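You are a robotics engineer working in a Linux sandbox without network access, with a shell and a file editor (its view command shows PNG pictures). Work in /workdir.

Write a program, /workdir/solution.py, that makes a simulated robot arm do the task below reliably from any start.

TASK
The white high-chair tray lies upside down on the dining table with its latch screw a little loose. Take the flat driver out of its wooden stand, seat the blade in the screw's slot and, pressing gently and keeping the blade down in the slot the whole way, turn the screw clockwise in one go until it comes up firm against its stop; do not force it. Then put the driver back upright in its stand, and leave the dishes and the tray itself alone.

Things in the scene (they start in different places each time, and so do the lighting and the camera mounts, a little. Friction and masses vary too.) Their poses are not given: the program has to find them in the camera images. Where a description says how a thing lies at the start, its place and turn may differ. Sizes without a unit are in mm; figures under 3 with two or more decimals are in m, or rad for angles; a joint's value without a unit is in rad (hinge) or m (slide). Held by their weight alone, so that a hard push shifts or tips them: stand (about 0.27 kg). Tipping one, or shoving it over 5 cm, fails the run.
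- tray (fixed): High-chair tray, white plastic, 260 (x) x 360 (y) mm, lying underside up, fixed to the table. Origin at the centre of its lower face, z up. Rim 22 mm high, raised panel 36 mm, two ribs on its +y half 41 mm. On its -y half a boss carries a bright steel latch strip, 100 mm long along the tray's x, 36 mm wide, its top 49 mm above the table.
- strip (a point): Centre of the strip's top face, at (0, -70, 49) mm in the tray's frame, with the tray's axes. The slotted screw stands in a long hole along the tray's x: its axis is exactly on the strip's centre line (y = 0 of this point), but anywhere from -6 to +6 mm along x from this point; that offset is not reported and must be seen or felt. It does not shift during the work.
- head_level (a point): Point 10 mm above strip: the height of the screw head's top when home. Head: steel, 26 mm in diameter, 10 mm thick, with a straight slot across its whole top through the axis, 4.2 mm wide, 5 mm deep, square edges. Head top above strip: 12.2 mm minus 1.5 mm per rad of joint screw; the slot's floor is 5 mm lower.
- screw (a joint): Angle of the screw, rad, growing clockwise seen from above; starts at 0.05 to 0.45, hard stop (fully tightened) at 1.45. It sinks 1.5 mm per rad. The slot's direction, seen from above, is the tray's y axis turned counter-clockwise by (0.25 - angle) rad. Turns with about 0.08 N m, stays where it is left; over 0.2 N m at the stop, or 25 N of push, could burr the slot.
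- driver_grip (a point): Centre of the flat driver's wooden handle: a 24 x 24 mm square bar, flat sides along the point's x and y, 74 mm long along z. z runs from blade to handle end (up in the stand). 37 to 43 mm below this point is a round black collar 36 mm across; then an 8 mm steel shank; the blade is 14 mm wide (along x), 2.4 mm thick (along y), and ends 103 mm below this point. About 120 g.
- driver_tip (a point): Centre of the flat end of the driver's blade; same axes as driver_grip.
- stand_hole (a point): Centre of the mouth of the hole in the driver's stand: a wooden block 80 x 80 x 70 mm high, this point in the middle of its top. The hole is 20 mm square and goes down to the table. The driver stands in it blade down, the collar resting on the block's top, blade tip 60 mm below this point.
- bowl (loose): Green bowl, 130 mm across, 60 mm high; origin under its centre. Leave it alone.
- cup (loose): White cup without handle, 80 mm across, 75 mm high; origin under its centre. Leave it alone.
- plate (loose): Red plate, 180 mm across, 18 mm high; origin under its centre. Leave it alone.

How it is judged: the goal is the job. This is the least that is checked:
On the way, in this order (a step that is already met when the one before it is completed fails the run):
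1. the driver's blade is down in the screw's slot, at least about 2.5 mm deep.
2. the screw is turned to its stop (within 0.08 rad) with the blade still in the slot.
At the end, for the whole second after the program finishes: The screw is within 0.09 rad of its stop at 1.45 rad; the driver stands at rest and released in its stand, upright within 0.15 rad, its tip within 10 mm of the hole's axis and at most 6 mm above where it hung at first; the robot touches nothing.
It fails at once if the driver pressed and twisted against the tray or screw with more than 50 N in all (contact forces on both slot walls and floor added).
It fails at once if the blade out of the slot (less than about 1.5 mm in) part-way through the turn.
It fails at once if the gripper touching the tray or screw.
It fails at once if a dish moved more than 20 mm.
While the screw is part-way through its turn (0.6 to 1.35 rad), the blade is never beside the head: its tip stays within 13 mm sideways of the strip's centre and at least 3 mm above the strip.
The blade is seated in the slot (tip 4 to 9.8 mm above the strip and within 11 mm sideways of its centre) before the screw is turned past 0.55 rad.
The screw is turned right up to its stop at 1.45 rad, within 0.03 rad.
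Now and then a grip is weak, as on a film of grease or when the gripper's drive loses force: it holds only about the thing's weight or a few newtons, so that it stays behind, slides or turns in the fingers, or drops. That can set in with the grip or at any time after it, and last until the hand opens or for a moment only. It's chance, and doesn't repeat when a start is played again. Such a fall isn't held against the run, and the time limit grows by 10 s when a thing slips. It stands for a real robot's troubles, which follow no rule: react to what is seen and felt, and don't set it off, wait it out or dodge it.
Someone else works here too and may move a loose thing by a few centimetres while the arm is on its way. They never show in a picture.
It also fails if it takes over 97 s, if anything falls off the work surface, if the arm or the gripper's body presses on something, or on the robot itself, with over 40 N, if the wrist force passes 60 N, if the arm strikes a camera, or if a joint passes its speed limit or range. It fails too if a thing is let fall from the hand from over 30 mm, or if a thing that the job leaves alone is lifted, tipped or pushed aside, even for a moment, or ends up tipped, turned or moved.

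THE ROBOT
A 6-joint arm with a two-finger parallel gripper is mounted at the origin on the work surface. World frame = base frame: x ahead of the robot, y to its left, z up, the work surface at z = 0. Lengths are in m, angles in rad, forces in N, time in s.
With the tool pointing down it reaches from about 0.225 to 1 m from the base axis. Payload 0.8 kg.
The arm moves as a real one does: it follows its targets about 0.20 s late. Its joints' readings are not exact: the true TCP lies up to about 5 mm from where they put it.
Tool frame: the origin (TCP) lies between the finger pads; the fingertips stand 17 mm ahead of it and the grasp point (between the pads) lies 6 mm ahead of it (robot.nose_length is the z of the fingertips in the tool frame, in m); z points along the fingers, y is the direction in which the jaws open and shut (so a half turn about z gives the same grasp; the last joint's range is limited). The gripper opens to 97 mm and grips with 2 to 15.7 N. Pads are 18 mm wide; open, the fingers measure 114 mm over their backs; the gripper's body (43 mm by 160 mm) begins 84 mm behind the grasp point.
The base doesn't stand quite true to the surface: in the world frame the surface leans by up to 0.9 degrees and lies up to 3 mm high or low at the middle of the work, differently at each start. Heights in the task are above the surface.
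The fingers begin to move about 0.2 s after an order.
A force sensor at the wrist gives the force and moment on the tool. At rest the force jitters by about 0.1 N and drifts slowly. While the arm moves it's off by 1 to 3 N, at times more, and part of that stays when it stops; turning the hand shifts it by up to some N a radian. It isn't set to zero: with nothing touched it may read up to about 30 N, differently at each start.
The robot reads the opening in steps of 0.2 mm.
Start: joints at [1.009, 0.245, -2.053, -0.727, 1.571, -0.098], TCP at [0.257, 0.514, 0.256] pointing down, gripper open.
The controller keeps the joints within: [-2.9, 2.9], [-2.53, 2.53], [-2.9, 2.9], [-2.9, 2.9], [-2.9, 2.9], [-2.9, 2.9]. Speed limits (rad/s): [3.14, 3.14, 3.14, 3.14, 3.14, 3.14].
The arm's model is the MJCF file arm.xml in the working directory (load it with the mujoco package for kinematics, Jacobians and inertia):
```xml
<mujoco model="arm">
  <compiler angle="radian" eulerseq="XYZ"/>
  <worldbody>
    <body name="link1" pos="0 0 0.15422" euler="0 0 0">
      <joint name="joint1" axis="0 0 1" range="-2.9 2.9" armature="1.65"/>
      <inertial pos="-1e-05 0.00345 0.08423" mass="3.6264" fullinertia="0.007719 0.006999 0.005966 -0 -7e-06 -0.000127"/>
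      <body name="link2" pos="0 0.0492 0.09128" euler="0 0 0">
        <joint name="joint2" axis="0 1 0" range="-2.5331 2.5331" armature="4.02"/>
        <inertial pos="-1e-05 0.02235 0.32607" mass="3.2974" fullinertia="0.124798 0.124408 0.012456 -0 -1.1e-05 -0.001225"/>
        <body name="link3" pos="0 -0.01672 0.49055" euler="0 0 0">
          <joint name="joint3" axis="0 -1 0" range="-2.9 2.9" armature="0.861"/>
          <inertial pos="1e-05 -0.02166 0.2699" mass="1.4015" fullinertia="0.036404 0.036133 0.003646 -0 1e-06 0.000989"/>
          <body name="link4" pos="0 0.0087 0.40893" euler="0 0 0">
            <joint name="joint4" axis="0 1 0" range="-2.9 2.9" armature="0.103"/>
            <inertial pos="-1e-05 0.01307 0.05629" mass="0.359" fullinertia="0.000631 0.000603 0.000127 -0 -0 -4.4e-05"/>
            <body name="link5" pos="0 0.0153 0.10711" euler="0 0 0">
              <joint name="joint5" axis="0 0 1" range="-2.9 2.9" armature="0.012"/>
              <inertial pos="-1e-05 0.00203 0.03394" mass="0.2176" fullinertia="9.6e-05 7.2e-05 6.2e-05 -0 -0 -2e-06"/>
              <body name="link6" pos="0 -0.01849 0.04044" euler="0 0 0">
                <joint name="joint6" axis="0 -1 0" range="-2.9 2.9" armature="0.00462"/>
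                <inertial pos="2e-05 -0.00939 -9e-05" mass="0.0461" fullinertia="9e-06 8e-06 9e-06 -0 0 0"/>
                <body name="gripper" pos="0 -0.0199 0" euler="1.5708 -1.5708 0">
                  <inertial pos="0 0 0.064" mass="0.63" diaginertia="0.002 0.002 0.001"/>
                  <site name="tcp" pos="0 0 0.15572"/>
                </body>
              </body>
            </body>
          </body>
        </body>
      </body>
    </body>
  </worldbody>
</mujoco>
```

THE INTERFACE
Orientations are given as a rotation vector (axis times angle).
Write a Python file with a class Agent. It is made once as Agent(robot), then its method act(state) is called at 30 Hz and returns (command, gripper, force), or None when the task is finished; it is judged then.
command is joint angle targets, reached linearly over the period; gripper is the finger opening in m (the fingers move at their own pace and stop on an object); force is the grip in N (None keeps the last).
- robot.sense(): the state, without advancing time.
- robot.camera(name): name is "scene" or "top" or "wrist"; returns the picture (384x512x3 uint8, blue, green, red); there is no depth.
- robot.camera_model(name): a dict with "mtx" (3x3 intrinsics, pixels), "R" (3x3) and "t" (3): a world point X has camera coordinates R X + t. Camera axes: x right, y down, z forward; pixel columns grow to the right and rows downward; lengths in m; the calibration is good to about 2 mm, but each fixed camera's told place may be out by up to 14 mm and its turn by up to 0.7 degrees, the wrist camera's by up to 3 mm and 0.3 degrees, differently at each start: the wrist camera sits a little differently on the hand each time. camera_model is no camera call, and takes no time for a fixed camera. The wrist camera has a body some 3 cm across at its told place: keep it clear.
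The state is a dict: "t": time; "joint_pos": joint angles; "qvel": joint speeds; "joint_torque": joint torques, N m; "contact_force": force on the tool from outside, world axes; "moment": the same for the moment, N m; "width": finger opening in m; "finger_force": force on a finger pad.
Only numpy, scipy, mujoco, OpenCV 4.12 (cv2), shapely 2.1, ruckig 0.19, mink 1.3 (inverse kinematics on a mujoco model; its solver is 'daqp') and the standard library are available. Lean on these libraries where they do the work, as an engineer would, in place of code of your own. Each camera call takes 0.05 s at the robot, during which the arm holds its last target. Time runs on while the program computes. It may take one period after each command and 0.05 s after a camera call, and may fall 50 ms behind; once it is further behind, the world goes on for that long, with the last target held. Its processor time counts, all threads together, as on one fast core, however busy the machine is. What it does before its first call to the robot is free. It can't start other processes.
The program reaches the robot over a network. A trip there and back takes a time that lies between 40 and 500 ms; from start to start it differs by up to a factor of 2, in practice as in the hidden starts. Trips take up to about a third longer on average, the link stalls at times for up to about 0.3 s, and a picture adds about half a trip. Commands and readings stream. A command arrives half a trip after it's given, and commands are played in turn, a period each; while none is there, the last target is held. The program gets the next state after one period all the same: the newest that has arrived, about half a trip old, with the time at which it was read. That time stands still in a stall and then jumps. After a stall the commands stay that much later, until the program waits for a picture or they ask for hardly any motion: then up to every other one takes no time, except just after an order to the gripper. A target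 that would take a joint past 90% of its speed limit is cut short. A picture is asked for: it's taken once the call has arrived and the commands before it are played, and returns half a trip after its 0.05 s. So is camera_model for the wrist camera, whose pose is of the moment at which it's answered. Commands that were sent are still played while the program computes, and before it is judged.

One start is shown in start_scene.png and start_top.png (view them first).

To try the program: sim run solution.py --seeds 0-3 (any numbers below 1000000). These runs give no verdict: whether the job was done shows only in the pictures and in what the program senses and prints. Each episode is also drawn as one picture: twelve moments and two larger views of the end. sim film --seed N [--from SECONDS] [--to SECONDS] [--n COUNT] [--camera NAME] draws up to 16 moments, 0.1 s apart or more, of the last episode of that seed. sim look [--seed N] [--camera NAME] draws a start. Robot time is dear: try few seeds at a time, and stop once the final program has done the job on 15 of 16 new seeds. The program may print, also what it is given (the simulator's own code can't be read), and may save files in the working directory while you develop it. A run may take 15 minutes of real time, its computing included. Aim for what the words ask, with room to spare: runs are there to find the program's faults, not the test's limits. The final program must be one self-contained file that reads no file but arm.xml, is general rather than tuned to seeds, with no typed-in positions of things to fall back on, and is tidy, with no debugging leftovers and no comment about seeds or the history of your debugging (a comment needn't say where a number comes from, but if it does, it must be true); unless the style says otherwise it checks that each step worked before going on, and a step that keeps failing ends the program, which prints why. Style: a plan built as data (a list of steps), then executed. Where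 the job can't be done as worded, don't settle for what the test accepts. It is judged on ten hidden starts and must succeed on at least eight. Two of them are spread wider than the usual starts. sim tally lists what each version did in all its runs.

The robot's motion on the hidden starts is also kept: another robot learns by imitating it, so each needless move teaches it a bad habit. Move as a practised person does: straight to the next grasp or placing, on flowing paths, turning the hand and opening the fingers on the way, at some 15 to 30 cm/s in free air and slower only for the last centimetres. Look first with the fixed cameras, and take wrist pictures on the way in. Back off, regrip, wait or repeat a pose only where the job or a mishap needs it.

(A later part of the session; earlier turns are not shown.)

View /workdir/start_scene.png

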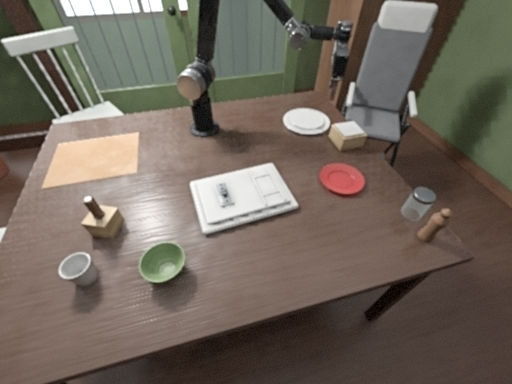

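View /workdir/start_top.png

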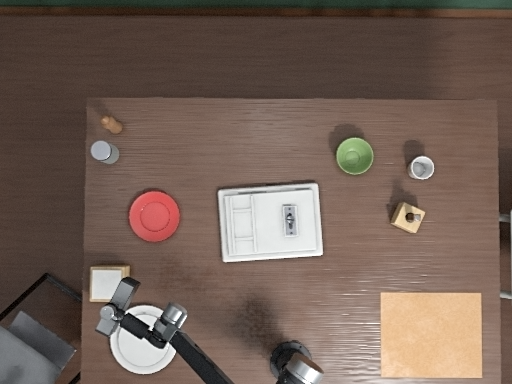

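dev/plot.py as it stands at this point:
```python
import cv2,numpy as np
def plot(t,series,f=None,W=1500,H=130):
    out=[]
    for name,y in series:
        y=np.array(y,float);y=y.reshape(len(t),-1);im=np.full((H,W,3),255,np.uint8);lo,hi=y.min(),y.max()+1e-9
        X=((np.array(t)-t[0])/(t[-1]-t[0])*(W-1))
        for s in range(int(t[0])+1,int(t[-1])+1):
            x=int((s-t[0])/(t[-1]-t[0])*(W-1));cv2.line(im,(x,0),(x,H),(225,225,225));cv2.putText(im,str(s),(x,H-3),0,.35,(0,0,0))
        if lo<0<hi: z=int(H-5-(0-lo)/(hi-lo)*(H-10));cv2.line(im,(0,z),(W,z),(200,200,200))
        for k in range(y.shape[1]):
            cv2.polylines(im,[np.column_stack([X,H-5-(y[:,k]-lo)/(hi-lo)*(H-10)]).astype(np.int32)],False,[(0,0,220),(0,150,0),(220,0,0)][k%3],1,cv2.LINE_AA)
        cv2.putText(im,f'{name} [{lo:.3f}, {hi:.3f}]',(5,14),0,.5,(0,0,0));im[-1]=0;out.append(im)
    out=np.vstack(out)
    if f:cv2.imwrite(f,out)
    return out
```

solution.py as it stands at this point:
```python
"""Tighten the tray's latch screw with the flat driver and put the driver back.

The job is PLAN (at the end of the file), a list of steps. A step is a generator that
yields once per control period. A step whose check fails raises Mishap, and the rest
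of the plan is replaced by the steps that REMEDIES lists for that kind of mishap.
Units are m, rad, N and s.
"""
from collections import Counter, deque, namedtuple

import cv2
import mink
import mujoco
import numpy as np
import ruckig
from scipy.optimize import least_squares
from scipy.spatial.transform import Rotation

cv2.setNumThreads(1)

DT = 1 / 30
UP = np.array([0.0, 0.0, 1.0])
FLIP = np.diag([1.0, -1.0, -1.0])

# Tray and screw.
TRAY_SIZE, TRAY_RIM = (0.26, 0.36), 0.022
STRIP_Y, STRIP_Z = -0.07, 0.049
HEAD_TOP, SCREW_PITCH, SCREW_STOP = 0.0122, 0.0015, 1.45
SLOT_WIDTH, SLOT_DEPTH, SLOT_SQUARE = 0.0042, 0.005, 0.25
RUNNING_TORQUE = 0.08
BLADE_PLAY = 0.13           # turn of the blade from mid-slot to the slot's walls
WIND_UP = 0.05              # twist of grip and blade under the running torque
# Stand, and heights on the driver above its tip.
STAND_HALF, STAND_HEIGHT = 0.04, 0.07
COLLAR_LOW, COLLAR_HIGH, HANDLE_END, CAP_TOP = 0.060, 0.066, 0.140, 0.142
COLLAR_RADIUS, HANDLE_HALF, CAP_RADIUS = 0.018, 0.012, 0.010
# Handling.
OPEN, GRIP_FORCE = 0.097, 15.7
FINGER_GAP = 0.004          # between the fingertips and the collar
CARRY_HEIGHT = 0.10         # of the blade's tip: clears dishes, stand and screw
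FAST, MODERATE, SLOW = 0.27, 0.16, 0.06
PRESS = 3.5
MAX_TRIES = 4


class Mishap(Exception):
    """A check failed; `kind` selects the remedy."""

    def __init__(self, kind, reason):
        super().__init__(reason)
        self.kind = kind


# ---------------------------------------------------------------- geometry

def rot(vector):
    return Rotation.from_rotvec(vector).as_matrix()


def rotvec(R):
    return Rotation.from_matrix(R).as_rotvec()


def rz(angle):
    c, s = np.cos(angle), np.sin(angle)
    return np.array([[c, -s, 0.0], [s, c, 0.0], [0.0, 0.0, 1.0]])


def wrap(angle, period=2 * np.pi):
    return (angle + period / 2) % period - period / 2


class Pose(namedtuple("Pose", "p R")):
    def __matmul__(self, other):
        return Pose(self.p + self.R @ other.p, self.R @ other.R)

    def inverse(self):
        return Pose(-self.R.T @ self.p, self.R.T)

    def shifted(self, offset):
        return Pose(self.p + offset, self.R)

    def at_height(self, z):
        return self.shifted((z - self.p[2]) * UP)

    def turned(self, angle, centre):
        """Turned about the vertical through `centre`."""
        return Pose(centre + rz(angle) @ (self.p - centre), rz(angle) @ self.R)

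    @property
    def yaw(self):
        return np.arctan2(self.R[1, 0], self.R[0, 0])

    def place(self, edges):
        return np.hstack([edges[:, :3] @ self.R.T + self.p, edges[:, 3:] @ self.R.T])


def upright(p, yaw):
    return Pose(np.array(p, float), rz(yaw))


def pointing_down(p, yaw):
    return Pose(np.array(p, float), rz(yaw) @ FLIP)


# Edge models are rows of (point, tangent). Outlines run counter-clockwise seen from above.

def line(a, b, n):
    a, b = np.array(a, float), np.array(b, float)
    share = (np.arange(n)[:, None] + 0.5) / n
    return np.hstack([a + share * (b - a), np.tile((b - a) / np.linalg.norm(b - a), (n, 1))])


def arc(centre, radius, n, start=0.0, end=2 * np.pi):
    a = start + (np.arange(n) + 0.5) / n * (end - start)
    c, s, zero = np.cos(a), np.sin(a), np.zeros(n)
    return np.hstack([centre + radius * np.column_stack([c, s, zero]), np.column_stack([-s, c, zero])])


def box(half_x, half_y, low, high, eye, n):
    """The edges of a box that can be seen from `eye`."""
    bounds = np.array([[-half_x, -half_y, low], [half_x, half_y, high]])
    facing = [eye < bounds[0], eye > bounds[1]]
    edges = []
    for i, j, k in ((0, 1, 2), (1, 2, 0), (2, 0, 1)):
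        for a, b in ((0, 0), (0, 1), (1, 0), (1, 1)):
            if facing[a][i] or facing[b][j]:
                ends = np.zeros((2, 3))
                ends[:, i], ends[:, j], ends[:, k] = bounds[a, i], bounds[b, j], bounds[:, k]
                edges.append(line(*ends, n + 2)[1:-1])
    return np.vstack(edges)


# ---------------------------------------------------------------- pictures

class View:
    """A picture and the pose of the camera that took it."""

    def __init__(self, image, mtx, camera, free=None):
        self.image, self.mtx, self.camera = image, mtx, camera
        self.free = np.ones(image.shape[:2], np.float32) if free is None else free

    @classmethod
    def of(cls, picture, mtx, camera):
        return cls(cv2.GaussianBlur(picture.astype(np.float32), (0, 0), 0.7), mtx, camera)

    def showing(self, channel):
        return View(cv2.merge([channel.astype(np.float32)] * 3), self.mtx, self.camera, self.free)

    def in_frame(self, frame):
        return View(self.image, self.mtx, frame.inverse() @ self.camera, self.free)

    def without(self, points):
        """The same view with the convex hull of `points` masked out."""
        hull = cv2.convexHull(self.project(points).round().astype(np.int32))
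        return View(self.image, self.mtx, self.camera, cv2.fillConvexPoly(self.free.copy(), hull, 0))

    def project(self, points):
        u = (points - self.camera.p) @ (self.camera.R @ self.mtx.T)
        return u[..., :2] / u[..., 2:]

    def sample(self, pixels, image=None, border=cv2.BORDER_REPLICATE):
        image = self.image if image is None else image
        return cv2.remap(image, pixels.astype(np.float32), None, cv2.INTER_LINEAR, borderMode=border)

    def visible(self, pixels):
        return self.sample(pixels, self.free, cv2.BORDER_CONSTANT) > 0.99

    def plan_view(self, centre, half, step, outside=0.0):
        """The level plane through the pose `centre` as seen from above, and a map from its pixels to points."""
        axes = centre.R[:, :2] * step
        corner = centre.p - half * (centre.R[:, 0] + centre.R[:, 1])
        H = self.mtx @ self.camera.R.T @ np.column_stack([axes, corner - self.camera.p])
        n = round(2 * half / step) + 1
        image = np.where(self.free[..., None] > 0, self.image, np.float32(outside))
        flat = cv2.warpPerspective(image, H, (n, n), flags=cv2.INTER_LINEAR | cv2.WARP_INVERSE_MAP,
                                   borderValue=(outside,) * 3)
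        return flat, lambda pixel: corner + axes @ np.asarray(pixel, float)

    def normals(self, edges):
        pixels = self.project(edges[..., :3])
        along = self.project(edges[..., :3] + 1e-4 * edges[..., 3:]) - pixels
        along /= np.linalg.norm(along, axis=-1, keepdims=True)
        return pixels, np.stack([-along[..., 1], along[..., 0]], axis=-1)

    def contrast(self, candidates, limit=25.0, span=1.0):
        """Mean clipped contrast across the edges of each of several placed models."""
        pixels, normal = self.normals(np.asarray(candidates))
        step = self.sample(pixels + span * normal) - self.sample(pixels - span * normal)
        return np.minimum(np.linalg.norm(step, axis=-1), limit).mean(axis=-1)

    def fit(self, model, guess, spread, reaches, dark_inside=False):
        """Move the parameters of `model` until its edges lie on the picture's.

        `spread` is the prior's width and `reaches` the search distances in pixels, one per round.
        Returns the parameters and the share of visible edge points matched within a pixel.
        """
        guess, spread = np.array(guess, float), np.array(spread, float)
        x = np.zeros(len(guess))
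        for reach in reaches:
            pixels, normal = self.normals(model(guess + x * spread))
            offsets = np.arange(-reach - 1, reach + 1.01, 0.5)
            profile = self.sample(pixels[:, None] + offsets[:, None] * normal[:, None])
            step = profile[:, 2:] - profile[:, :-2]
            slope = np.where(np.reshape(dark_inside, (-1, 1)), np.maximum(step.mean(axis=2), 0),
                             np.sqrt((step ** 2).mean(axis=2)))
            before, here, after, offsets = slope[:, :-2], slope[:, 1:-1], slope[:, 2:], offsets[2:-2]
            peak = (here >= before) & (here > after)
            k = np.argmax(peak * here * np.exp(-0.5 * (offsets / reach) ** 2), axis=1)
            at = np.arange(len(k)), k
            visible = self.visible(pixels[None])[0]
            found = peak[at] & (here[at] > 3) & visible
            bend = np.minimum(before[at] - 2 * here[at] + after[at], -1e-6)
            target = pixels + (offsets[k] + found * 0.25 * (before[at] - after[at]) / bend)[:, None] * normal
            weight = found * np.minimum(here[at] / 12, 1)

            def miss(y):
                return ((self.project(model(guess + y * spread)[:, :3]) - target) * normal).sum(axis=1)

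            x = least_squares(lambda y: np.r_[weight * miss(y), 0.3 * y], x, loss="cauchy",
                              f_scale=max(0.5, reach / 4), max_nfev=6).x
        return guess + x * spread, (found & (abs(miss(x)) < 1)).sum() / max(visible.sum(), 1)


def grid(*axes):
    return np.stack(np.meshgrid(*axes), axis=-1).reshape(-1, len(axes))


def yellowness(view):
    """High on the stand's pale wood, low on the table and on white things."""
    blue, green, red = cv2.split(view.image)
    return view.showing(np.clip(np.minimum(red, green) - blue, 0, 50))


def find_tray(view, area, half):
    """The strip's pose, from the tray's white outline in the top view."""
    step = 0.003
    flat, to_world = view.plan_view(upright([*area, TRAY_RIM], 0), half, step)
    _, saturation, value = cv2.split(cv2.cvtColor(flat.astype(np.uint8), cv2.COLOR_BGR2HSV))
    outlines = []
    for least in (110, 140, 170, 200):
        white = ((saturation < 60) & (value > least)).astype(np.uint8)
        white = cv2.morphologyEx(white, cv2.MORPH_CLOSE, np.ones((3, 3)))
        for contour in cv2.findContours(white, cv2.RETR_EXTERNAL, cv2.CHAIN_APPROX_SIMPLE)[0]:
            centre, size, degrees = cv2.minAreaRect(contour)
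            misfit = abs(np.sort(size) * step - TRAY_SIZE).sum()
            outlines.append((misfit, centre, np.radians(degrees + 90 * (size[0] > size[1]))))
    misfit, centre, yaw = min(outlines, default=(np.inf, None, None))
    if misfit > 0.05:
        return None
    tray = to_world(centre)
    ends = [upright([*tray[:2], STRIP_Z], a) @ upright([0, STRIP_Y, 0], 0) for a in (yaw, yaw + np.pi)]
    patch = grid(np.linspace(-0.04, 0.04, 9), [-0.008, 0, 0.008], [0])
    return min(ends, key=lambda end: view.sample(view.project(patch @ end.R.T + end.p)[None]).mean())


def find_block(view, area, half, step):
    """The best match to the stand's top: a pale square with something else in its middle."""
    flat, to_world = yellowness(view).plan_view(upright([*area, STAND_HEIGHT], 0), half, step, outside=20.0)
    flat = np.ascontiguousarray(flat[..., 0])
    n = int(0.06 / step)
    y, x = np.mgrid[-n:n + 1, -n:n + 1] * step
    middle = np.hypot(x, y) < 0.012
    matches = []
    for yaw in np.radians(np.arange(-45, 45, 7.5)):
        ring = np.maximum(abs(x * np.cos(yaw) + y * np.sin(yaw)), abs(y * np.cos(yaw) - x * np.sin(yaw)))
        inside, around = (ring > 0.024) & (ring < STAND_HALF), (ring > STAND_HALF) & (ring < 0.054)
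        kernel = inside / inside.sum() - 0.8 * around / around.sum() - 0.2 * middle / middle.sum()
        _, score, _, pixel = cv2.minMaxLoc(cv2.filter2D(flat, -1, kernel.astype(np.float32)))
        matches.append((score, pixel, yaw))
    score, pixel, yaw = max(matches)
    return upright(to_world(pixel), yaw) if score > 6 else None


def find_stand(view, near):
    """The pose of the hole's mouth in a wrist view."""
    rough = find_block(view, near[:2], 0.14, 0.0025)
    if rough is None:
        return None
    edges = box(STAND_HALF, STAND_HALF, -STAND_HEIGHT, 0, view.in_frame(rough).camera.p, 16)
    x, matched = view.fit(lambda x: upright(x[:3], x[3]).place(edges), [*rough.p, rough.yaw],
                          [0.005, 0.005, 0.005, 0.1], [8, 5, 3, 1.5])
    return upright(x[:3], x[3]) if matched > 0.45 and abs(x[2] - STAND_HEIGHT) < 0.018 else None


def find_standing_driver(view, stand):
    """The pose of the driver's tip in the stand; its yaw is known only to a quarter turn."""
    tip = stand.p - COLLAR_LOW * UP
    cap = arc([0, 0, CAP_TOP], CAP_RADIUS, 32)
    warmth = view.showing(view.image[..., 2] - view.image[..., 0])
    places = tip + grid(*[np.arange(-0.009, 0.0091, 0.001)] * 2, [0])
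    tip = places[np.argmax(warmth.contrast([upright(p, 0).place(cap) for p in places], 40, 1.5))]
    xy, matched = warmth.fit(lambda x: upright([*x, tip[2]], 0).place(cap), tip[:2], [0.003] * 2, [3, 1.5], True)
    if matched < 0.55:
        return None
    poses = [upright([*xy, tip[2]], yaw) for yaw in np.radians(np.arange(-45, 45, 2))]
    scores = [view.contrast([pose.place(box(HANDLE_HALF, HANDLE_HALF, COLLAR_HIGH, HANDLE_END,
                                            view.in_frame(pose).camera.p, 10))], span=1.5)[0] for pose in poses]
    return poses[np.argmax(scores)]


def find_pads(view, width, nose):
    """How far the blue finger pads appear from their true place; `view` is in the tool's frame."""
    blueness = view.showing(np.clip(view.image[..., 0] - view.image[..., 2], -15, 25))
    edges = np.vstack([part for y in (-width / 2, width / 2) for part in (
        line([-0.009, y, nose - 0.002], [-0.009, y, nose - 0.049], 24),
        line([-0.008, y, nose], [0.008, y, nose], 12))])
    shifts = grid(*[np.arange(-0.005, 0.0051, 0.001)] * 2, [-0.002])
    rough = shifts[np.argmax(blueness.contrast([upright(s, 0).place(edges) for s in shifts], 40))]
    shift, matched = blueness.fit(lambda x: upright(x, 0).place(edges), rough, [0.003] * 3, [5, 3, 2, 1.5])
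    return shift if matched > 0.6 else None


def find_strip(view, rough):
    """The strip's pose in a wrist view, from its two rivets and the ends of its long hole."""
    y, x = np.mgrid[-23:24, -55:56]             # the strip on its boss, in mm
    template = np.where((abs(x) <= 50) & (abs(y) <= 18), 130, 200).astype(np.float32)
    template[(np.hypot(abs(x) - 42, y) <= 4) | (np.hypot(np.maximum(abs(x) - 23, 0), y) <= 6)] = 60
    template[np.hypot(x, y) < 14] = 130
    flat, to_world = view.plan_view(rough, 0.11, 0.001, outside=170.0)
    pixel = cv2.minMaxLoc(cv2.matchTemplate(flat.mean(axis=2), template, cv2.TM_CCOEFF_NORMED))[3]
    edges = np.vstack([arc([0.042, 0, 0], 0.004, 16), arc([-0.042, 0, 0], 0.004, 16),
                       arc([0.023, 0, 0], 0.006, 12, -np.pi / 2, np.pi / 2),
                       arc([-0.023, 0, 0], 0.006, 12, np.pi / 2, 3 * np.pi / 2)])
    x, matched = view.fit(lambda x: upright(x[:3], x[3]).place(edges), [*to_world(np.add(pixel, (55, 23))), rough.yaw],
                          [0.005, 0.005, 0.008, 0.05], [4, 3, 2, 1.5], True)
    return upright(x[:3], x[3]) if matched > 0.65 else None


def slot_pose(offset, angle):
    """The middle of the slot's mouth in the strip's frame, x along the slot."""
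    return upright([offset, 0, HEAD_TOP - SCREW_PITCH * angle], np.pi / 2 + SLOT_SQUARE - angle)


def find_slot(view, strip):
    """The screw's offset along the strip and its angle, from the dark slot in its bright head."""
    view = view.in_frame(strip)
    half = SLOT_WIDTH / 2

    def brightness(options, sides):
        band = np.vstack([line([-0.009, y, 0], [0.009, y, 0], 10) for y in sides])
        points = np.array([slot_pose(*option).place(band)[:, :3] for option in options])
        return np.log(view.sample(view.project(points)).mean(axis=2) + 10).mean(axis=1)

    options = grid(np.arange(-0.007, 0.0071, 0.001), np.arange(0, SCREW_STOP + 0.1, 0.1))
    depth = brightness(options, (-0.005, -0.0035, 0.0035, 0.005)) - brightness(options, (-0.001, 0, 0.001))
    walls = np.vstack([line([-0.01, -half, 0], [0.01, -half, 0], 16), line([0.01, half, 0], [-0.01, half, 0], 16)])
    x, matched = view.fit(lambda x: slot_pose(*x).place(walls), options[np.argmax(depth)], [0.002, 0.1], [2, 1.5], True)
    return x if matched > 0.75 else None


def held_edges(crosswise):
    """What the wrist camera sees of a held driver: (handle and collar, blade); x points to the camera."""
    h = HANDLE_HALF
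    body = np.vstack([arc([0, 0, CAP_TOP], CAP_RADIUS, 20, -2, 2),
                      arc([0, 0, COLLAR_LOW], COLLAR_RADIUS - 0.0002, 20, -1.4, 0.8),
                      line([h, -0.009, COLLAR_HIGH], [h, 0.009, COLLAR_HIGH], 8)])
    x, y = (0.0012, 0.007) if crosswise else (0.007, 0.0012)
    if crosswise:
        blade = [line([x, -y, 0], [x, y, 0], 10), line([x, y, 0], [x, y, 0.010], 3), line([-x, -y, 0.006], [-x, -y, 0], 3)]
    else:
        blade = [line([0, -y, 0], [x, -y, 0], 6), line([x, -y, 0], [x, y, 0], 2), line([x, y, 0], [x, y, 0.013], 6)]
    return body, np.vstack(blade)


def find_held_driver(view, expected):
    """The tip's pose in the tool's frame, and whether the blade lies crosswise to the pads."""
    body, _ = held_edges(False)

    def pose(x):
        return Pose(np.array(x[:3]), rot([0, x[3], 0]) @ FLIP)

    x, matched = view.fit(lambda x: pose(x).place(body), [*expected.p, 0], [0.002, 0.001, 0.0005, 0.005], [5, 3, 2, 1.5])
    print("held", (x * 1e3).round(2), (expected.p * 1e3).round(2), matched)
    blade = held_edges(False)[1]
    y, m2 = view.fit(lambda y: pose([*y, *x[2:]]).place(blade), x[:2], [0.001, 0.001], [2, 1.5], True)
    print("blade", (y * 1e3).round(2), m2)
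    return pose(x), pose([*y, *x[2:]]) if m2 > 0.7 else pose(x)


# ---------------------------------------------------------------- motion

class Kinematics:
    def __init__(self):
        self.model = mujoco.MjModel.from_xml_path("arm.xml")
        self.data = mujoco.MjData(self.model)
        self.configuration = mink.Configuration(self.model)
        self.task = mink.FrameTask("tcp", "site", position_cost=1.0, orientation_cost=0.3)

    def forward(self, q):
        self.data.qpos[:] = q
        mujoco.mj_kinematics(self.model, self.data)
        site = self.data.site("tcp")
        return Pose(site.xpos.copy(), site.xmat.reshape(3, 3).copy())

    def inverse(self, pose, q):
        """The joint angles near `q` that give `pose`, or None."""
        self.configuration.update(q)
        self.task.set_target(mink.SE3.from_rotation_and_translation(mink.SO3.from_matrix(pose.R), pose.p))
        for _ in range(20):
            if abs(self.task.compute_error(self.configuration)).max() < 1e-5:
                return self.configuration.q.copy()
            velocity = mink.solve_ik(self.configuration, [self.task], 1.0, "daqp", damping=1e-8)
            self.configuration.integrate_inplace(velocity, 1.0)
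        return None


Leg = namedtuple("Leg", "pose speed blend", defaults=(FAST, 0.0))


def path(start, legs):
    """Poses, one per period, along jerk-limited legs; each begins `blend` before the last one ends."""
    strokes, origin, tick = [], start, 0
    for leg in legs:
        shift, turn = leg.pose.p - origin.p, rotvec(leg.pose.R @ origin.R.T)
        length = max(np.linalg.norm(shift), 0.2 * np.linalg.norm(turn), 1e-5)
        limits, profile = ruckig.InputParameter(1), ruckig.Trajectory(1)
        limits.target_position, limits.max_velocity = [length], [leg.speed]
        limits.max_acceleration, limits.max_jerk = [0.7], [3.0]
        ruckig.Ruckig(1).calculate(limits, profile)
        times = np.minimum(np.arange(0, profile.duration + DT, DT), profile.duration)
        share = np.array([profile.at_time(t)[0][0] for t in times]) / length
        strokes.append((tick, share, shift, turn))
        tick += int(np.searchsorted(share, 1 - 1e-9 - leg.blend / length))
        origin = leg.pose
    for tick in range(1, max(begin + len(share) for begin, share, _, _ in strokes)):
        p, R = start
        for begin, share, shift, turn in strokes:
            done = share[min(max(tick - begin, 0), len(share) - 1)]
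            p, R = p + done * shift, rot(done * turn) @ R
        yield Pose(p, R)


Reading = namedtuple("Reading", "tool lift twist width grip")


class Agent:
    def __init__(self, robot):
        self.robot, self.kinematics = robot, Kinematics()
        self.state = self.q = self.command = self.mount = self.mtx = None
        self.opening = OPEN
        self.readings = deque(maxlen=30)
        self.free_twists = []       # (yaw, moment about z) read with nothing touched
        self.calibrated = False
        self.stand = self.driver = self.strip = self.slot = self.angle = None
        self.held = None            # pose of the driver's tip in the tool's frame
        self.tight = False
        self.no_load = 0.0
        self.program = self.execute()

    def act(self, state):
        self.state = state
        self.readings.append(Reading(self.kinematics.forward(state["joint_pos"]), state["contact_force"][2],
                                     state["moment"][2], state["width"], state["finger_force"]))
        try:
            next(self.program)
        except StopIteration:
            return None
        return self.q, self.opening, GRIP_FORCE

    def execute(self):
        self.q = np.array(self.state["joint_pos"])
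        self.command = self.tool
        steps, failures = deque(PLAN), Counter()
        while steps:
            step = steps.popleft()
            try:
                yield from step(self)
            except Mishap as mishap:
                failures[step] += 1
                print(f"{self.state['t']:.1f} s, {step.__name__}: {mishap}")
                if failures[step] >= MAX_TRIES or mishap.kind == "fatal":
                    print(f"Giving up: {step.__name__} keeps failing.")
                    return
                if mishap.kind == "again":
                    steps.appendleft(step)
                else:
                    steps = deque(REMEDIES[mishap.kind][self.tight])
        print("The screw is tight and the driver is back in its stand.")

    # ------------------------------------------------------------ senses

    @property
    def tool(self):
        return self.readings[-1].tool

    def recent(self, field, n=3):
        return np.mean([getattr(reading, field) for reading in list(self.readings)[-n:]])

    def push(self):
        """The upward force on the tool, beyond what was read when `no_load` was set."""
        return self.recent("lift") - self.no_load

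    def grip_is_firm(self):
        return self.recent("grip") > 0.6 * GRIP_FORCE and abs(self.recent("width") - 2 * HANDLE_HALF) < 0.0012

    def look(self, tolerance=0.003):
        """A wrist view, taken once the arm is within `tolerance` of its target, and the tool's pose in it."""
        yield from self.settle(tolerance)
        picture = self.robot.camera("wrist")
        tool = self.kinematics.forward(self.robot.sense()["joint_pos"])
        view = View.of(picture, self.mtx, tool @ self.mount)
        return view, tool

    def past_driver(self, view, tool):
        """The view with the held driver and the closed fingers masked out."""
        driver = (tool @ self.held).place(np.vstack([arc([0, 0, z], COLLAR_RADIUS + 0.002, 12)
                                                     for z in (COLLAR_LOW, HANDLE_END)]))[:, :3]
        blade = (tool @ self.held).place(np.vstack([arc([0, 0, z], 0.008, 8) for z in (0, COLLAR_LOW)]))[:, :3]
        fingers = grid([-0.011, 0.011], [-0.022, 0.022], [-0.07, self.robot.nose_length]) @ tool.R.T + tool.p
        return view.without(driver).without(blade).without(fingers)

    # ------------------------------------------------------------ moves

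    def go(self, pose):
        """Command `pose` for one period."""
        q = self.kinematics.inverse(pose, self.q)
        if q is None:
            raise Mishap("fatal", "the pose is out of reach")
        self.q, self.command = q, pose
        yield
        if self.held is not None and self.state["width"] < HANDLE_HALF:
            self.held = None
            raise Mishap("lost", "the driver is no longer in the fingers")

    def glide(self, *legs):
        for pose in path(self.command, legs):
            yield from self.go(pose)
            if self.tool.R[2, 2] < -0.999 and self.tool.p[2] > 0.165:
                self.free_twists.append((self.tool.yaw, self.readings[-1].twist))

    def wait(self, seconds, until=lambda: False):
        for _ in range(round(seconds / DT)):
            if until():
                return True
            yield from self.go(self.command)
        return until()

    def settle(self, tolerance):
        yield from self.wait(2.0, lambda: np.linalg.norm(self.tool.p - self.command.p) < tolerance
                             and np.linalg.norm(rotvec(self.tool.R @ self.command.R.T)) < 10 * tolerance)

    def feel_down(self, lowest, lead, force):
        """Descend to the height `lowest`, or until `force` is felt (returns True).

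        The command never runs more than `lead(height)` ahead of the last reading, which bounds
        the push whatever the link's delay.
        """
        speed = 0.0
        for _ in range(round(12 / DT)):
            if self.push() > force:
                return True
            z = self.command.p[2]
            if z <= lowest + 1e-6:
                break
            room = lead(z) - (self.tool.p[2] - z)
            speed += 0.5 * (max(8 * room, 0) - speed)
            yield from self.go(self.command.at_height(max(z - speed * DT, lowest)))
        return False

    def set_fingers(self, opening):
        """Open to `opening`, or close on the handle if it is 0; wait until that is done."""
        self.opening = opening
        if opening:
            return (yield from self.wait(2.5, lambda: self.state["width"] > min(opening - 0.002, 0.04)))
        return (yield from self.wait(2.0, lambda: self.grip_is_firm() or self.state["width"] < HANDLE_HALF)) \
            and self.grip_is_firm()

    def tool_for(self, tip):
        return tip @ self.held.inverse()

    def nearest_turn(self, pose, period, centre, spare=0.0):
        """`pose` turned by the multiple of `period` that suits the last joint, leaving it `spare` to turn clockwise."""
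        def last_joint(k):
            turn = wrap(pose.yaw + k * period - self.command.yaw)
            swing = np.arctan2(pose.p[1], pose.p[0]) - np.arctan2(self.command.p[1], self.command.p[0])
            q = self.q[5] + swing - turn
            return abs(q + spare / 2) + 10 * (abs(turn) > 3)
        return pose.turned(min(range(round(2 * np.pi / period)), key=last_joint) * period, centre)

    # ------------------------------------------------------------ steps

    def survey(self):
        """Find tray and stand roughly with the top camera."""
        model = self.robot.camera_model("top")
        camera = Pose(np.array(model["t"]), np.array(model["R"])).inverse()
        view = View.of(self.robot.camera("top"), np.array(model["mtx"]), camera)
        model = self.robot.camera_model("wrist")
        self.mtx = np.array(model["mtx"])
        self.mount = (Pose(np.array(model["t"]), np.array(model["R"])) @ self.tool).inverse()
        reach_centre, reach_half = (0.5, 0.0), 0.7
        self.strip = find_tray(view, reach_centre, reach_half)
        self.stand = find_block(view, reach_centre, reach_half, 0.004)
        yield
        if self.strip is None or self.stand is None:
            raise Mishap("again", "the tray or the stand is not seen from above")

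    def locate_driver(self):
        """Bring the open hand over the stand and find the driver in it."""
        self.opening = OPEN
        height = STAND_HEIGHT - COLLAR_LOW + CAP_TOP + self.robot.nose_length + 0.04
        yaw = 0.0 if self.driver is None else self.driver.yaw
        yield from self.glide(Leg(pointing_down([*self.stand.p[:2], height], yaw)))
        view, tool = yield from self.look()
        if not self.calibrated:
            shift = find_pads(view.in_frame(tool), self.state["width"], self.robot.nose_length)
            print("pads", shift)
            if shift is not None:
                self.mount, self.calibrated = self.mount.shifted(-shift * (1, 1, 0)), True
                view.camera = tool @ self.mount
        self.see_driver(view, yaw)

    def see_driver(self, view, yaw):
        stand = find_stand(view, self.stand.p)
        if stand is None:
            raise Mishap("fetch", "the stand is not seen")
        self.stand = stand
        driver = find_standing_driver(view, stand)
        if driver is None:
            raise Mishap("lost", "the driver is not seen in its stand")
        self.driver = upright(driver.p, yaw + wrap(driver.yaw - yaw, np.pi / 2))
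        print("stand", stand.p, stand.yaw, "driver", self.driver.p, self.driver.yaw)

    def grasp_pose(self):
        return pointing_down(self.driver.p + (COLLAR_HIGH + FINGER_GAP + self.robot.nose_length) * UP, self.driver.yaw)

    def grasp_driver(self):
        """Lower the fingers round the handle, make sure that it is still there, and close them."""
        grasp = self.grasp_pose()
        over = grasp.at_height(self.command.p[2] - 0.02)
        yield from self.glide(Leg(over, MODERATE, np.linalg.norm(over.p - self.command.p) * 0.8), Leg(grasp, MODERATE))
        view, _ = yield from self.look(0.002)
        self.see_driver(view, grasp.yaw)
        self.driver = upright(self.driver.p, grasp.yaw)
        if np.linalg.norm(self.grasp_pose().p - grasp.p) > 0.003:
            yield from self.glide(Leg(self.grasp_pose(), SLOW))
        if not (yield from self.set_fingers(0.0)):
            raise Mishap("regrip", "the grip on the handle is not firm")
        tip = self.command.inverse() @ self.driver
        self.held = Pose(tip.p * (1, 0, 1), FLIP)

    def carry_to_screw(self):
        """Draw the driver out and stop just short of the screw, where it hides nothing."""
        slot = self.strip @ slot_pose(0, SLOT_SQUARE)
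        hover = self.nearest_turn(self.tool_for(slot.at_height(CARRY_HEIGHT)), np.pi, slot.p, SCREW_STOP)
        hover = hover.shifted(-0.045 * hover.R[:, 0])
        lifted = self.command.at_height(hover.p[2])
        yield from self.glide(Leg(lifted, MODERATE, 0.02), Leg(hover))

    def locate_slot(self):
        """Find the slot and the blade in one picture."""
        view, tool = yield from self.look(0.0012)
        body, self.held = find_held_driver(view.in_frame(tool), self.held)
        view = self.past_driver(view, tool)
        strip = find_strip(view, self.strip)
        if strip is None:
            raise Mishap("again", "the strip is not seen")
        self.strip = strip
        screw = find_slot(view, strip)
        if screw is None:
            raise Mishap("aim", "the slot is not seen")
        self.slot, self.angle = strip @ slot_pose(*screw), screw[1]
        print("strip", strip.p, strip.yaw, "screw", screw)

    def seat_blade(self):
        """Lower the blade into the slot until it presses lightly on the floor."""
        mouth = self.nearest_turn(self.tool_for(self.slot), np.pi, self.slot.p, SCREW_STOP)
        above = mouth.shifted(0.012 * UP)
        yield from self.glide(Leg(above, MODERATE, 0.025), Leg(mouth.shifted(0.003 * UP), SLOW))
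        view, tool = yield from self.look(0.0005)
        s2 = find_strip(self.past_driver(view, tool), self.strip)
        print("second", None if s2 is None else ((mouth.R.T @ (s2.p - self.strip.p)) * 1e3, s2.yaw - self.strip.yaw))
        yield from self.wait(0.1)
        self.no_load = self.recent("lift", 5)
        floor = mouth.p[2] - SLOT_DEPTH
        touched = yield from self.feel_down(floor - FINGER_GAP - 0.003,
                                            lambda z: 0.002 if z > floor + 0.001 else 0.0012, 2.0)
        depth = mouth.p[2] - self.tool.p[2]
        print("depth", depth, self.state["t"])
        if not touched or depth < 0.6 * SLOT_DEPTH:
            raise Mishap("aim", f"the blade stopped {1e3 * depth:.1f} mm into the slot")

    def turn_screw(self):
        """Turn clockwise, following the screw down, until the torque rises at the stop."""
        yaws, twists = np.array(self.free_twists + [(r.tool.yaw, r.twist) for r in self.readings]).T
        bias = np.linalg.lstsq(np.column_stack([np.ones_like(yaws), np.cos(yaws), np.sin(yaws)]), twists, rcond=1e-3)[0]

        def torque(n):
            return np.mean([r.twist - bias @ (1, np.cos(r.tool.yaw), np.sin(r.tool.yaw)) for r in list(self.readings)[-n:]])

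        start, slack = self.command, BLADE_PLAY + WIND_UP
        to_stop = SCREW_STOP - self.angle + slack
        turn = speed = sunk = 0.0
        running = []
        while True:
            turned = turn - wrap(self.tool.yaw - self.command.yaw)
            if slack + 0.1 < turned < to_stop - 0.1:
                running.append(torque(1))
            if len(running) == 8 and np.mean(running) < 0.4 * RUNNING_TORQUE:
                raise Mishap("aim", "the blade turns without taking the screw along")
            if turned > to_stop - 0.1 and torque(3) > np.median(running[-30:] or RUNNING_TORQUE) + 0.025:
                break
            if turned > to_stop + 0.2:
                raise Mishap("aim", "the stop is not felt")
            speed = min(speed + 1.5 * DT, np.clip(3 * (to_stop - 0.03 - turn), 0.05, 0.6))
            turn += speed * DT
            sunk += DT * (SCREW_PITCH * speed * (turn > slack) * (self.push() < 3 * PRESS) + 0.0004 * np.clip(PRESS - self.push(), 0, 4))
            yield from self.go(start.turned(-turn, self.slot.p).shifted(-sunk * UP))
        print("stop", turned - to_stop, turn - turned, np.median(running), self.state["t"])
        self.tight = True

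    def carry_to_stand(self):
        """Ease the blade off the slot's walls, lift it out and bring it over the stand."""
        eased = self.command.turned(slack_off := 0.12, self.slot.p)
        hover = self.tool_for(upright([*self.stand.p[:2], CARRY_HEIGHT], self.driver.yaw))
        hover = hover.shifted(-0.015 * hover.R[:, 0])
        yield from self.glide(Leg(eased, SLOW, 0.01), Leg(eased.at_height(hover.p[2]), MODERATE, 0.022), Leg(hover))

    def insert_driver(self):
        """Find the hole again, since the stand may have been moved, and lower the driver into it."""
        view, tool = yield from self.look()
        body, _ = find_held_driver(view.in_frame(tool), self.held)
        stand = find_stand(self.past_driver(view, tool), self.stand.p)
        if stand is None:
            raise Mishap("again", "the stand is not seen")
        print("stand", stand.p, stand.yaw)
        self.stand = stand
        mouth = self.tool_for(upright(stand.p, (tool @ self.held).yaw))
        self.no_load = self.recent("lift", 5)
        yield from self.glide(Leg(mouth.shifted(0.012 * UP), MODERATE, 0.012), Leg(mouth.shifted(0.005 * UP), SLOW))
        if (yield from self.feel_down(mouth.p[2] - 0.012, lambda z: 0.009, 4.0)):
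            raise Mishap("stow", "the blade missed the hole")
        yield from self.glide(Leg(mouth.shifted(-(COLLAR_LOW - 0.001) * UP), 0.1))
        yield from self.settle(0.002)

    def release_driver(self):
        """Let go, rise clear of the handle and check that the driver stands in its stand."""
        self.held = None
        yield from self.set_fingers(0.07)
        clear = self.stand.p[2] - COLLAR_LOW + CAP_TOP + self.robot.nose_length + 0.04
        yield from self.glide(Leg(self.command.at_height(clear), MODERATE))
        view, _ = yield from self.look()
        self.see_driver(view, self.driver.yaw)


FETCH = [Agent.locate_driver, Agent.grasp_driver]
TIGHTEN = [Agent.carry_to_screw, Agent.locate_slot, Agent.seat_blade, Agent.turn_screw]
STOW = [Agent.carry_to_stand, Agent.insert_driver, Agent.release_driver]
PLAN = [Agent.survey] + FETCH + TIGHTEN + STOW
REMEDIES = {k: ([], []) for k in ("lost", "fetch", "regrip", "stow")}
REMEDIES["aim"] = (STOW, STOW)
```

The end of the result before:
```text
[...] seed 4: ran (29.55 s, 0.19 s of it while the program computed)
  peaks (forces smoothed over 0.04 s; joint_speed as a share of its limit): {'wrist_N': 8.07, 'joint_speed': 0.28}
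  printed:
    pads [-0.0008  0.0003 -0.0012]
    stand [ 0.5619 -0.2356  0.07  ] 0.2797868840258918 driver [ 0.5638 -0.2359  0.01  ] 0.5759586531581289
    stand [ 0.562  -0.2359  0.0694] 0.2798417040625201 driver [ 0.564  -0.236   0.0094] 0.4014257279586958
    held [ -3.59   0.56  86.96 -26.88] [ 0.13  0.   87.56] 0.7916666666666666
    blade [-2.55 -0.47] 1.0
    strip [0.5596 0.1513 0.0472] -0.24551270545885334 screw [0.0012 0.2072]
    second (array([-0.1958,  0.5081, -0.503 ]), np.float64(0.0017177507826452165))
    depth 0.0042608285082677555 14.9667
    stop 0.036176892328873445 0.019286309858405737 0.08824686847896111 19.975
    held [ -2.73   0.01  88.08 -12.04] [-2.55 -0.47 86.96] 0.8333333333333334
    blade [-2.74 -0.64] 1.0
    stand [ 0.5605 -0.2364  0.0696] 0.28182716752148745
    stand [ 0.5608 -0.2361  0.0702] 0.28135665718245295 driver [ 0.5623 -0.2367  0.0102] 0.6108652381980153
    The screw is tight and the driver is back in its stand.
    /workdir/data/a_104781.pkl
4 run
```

```bash
cd /workdir; cat > dev/lib.py <<'E'
import sys;sys.path[:0]=['/workdir','/workdir/dev']
from solution import *;import pickle,glob,time
from plot import plot
np.set_printoptions(precision=2,suppress=True,linewidth=170)
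K=Kinematics()
def load(pat):
    for f in sorted(glob.glob(f'/workdir/data/{pat}*.pkl')): yield f.split('/')[-1][:-4],pickle.load(open(f,'rb'))
def vw(D,p):
    tool=K.forward(p['st']['joint_pos']);return View.of(p['img'],D['models']['wrist']['mtx'],tool@Pose(*D['pics'][-1]['mount'])),tool
def draw(v,img,E,pad=8,S=384,txt=''):
    uv=v.project(E[:,:3]);lo=(uv.min(0)-pad).astype(int);hi=(uv.max(0)+pad).astype(int);z=S/max(hi-lo)
    im=cv2.warpAffine(img,np.array([[z,0,-z*lo[0]],[0,z,-z*lo[1]]]),(S,S),flags=cv2.INTER_CUBIC)
    for u in uv: cv2.circle(im,tuple(((u-lo)*z).round().astype(int)),1,(0,255,0),-1)
    return cv2.putText(im,txt,(3,14),0,.45,(0,255,255))
def sheet(I,f,n=4):
    I=list(I)
    while len(I)%n:I.append(I[0]*0)
    cv2.imwrite('/workdir/'+f,np.vstack([np.hstack(I[i:i+n]) for i in range(0,len(I),n)]))
def traces(D,t0=0,t1=1e9,H=90,W=1500):
    L=D['log'];t=np.array([l[0]['t'] for l in L]);P=[K.forward(l[0]['joint_pos']) for l in L];ps=np.array([p.yaw for p in P]);X=np.c_[ps*0+1,np.cos(ps),np.sin(ps)]
    Wr=np.array([np.r_[l[0]['contact_force'],l[0]['moment']] for l in L]);z=np.array([p.p[2] for p in P]);k=(z>.165)&np.array([p.R[2,2]<-.99 for p in P])
    E=Wr-X@np.linalg.lstsq(X[k],Wr[k],rcond=None)[0];E[:,2]=Wr[:,2]-Wr[0,2]+1.2;k=(t>t0)&(t<t1);C=np.array([K.forward(l[1]).p for l in L])
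    return plot(t[k],[('z',np.c_[z,C[:,2]][k]*1e3),('Fz',E[k,2]),('Mxy',E[k,3:5]),('Mz',E[k,5]),('w,f',np.array([[min(l[0]['width']*1e3,40),l[0]['finger_force']] for l in L])[k])],H=H,W=W)
E
cat > dev/b1.py <<'E'
from lib import *
I=[];J=[];T=[]
for n,D in load(sys.argv[1]):
    p=[p for p in D['pics'] if p['name']=='locate_slot'][0];v,tool=vw(D,p);v=v.in_frame(tool)
    a,b=find_held_driver(v,Pose(*p['held']));B,Bl=held_edges(False)
    I.append(draw(v,p['img'],a.place(B)));J.append(draw(v,p['img'],b.place(Bl),10,txt=n));T.append(p['img'][:,64:448])
sheet(T+I+J,'m.png')
cv2.imwrite('m2.png',np.vstack([traces(D,7,31,80) for n,D in load(sys.argv[1])]))
E
python dev/b1.py a_
```

View /workdir/m.png

View /workdir/m2.png

```text
held [ -3.59   0.56  86.96 -26.88] [ 0.13  0.   87.56] 0.7916666666666666
blade [-2.55 -0.47] 1.0
held [ -4.41  -0.12  91.55 -10.97] [-0.    0.   87.69] 0.9166666666666666
blade [-5.31 -0.78] 0.7857142857142857
held [-0.3   0.54 88.02 -0.54] [ 0.34  0.   86.83] 0.875
blade [ 0.72 -0.5 ] 0.7857142857142857
held [-0.92  0.57 87.3  -3.13] [ 0.07  0.   87.46] 0.8125
blade [ 0.17 -0.78] 0.7857142857142857
```

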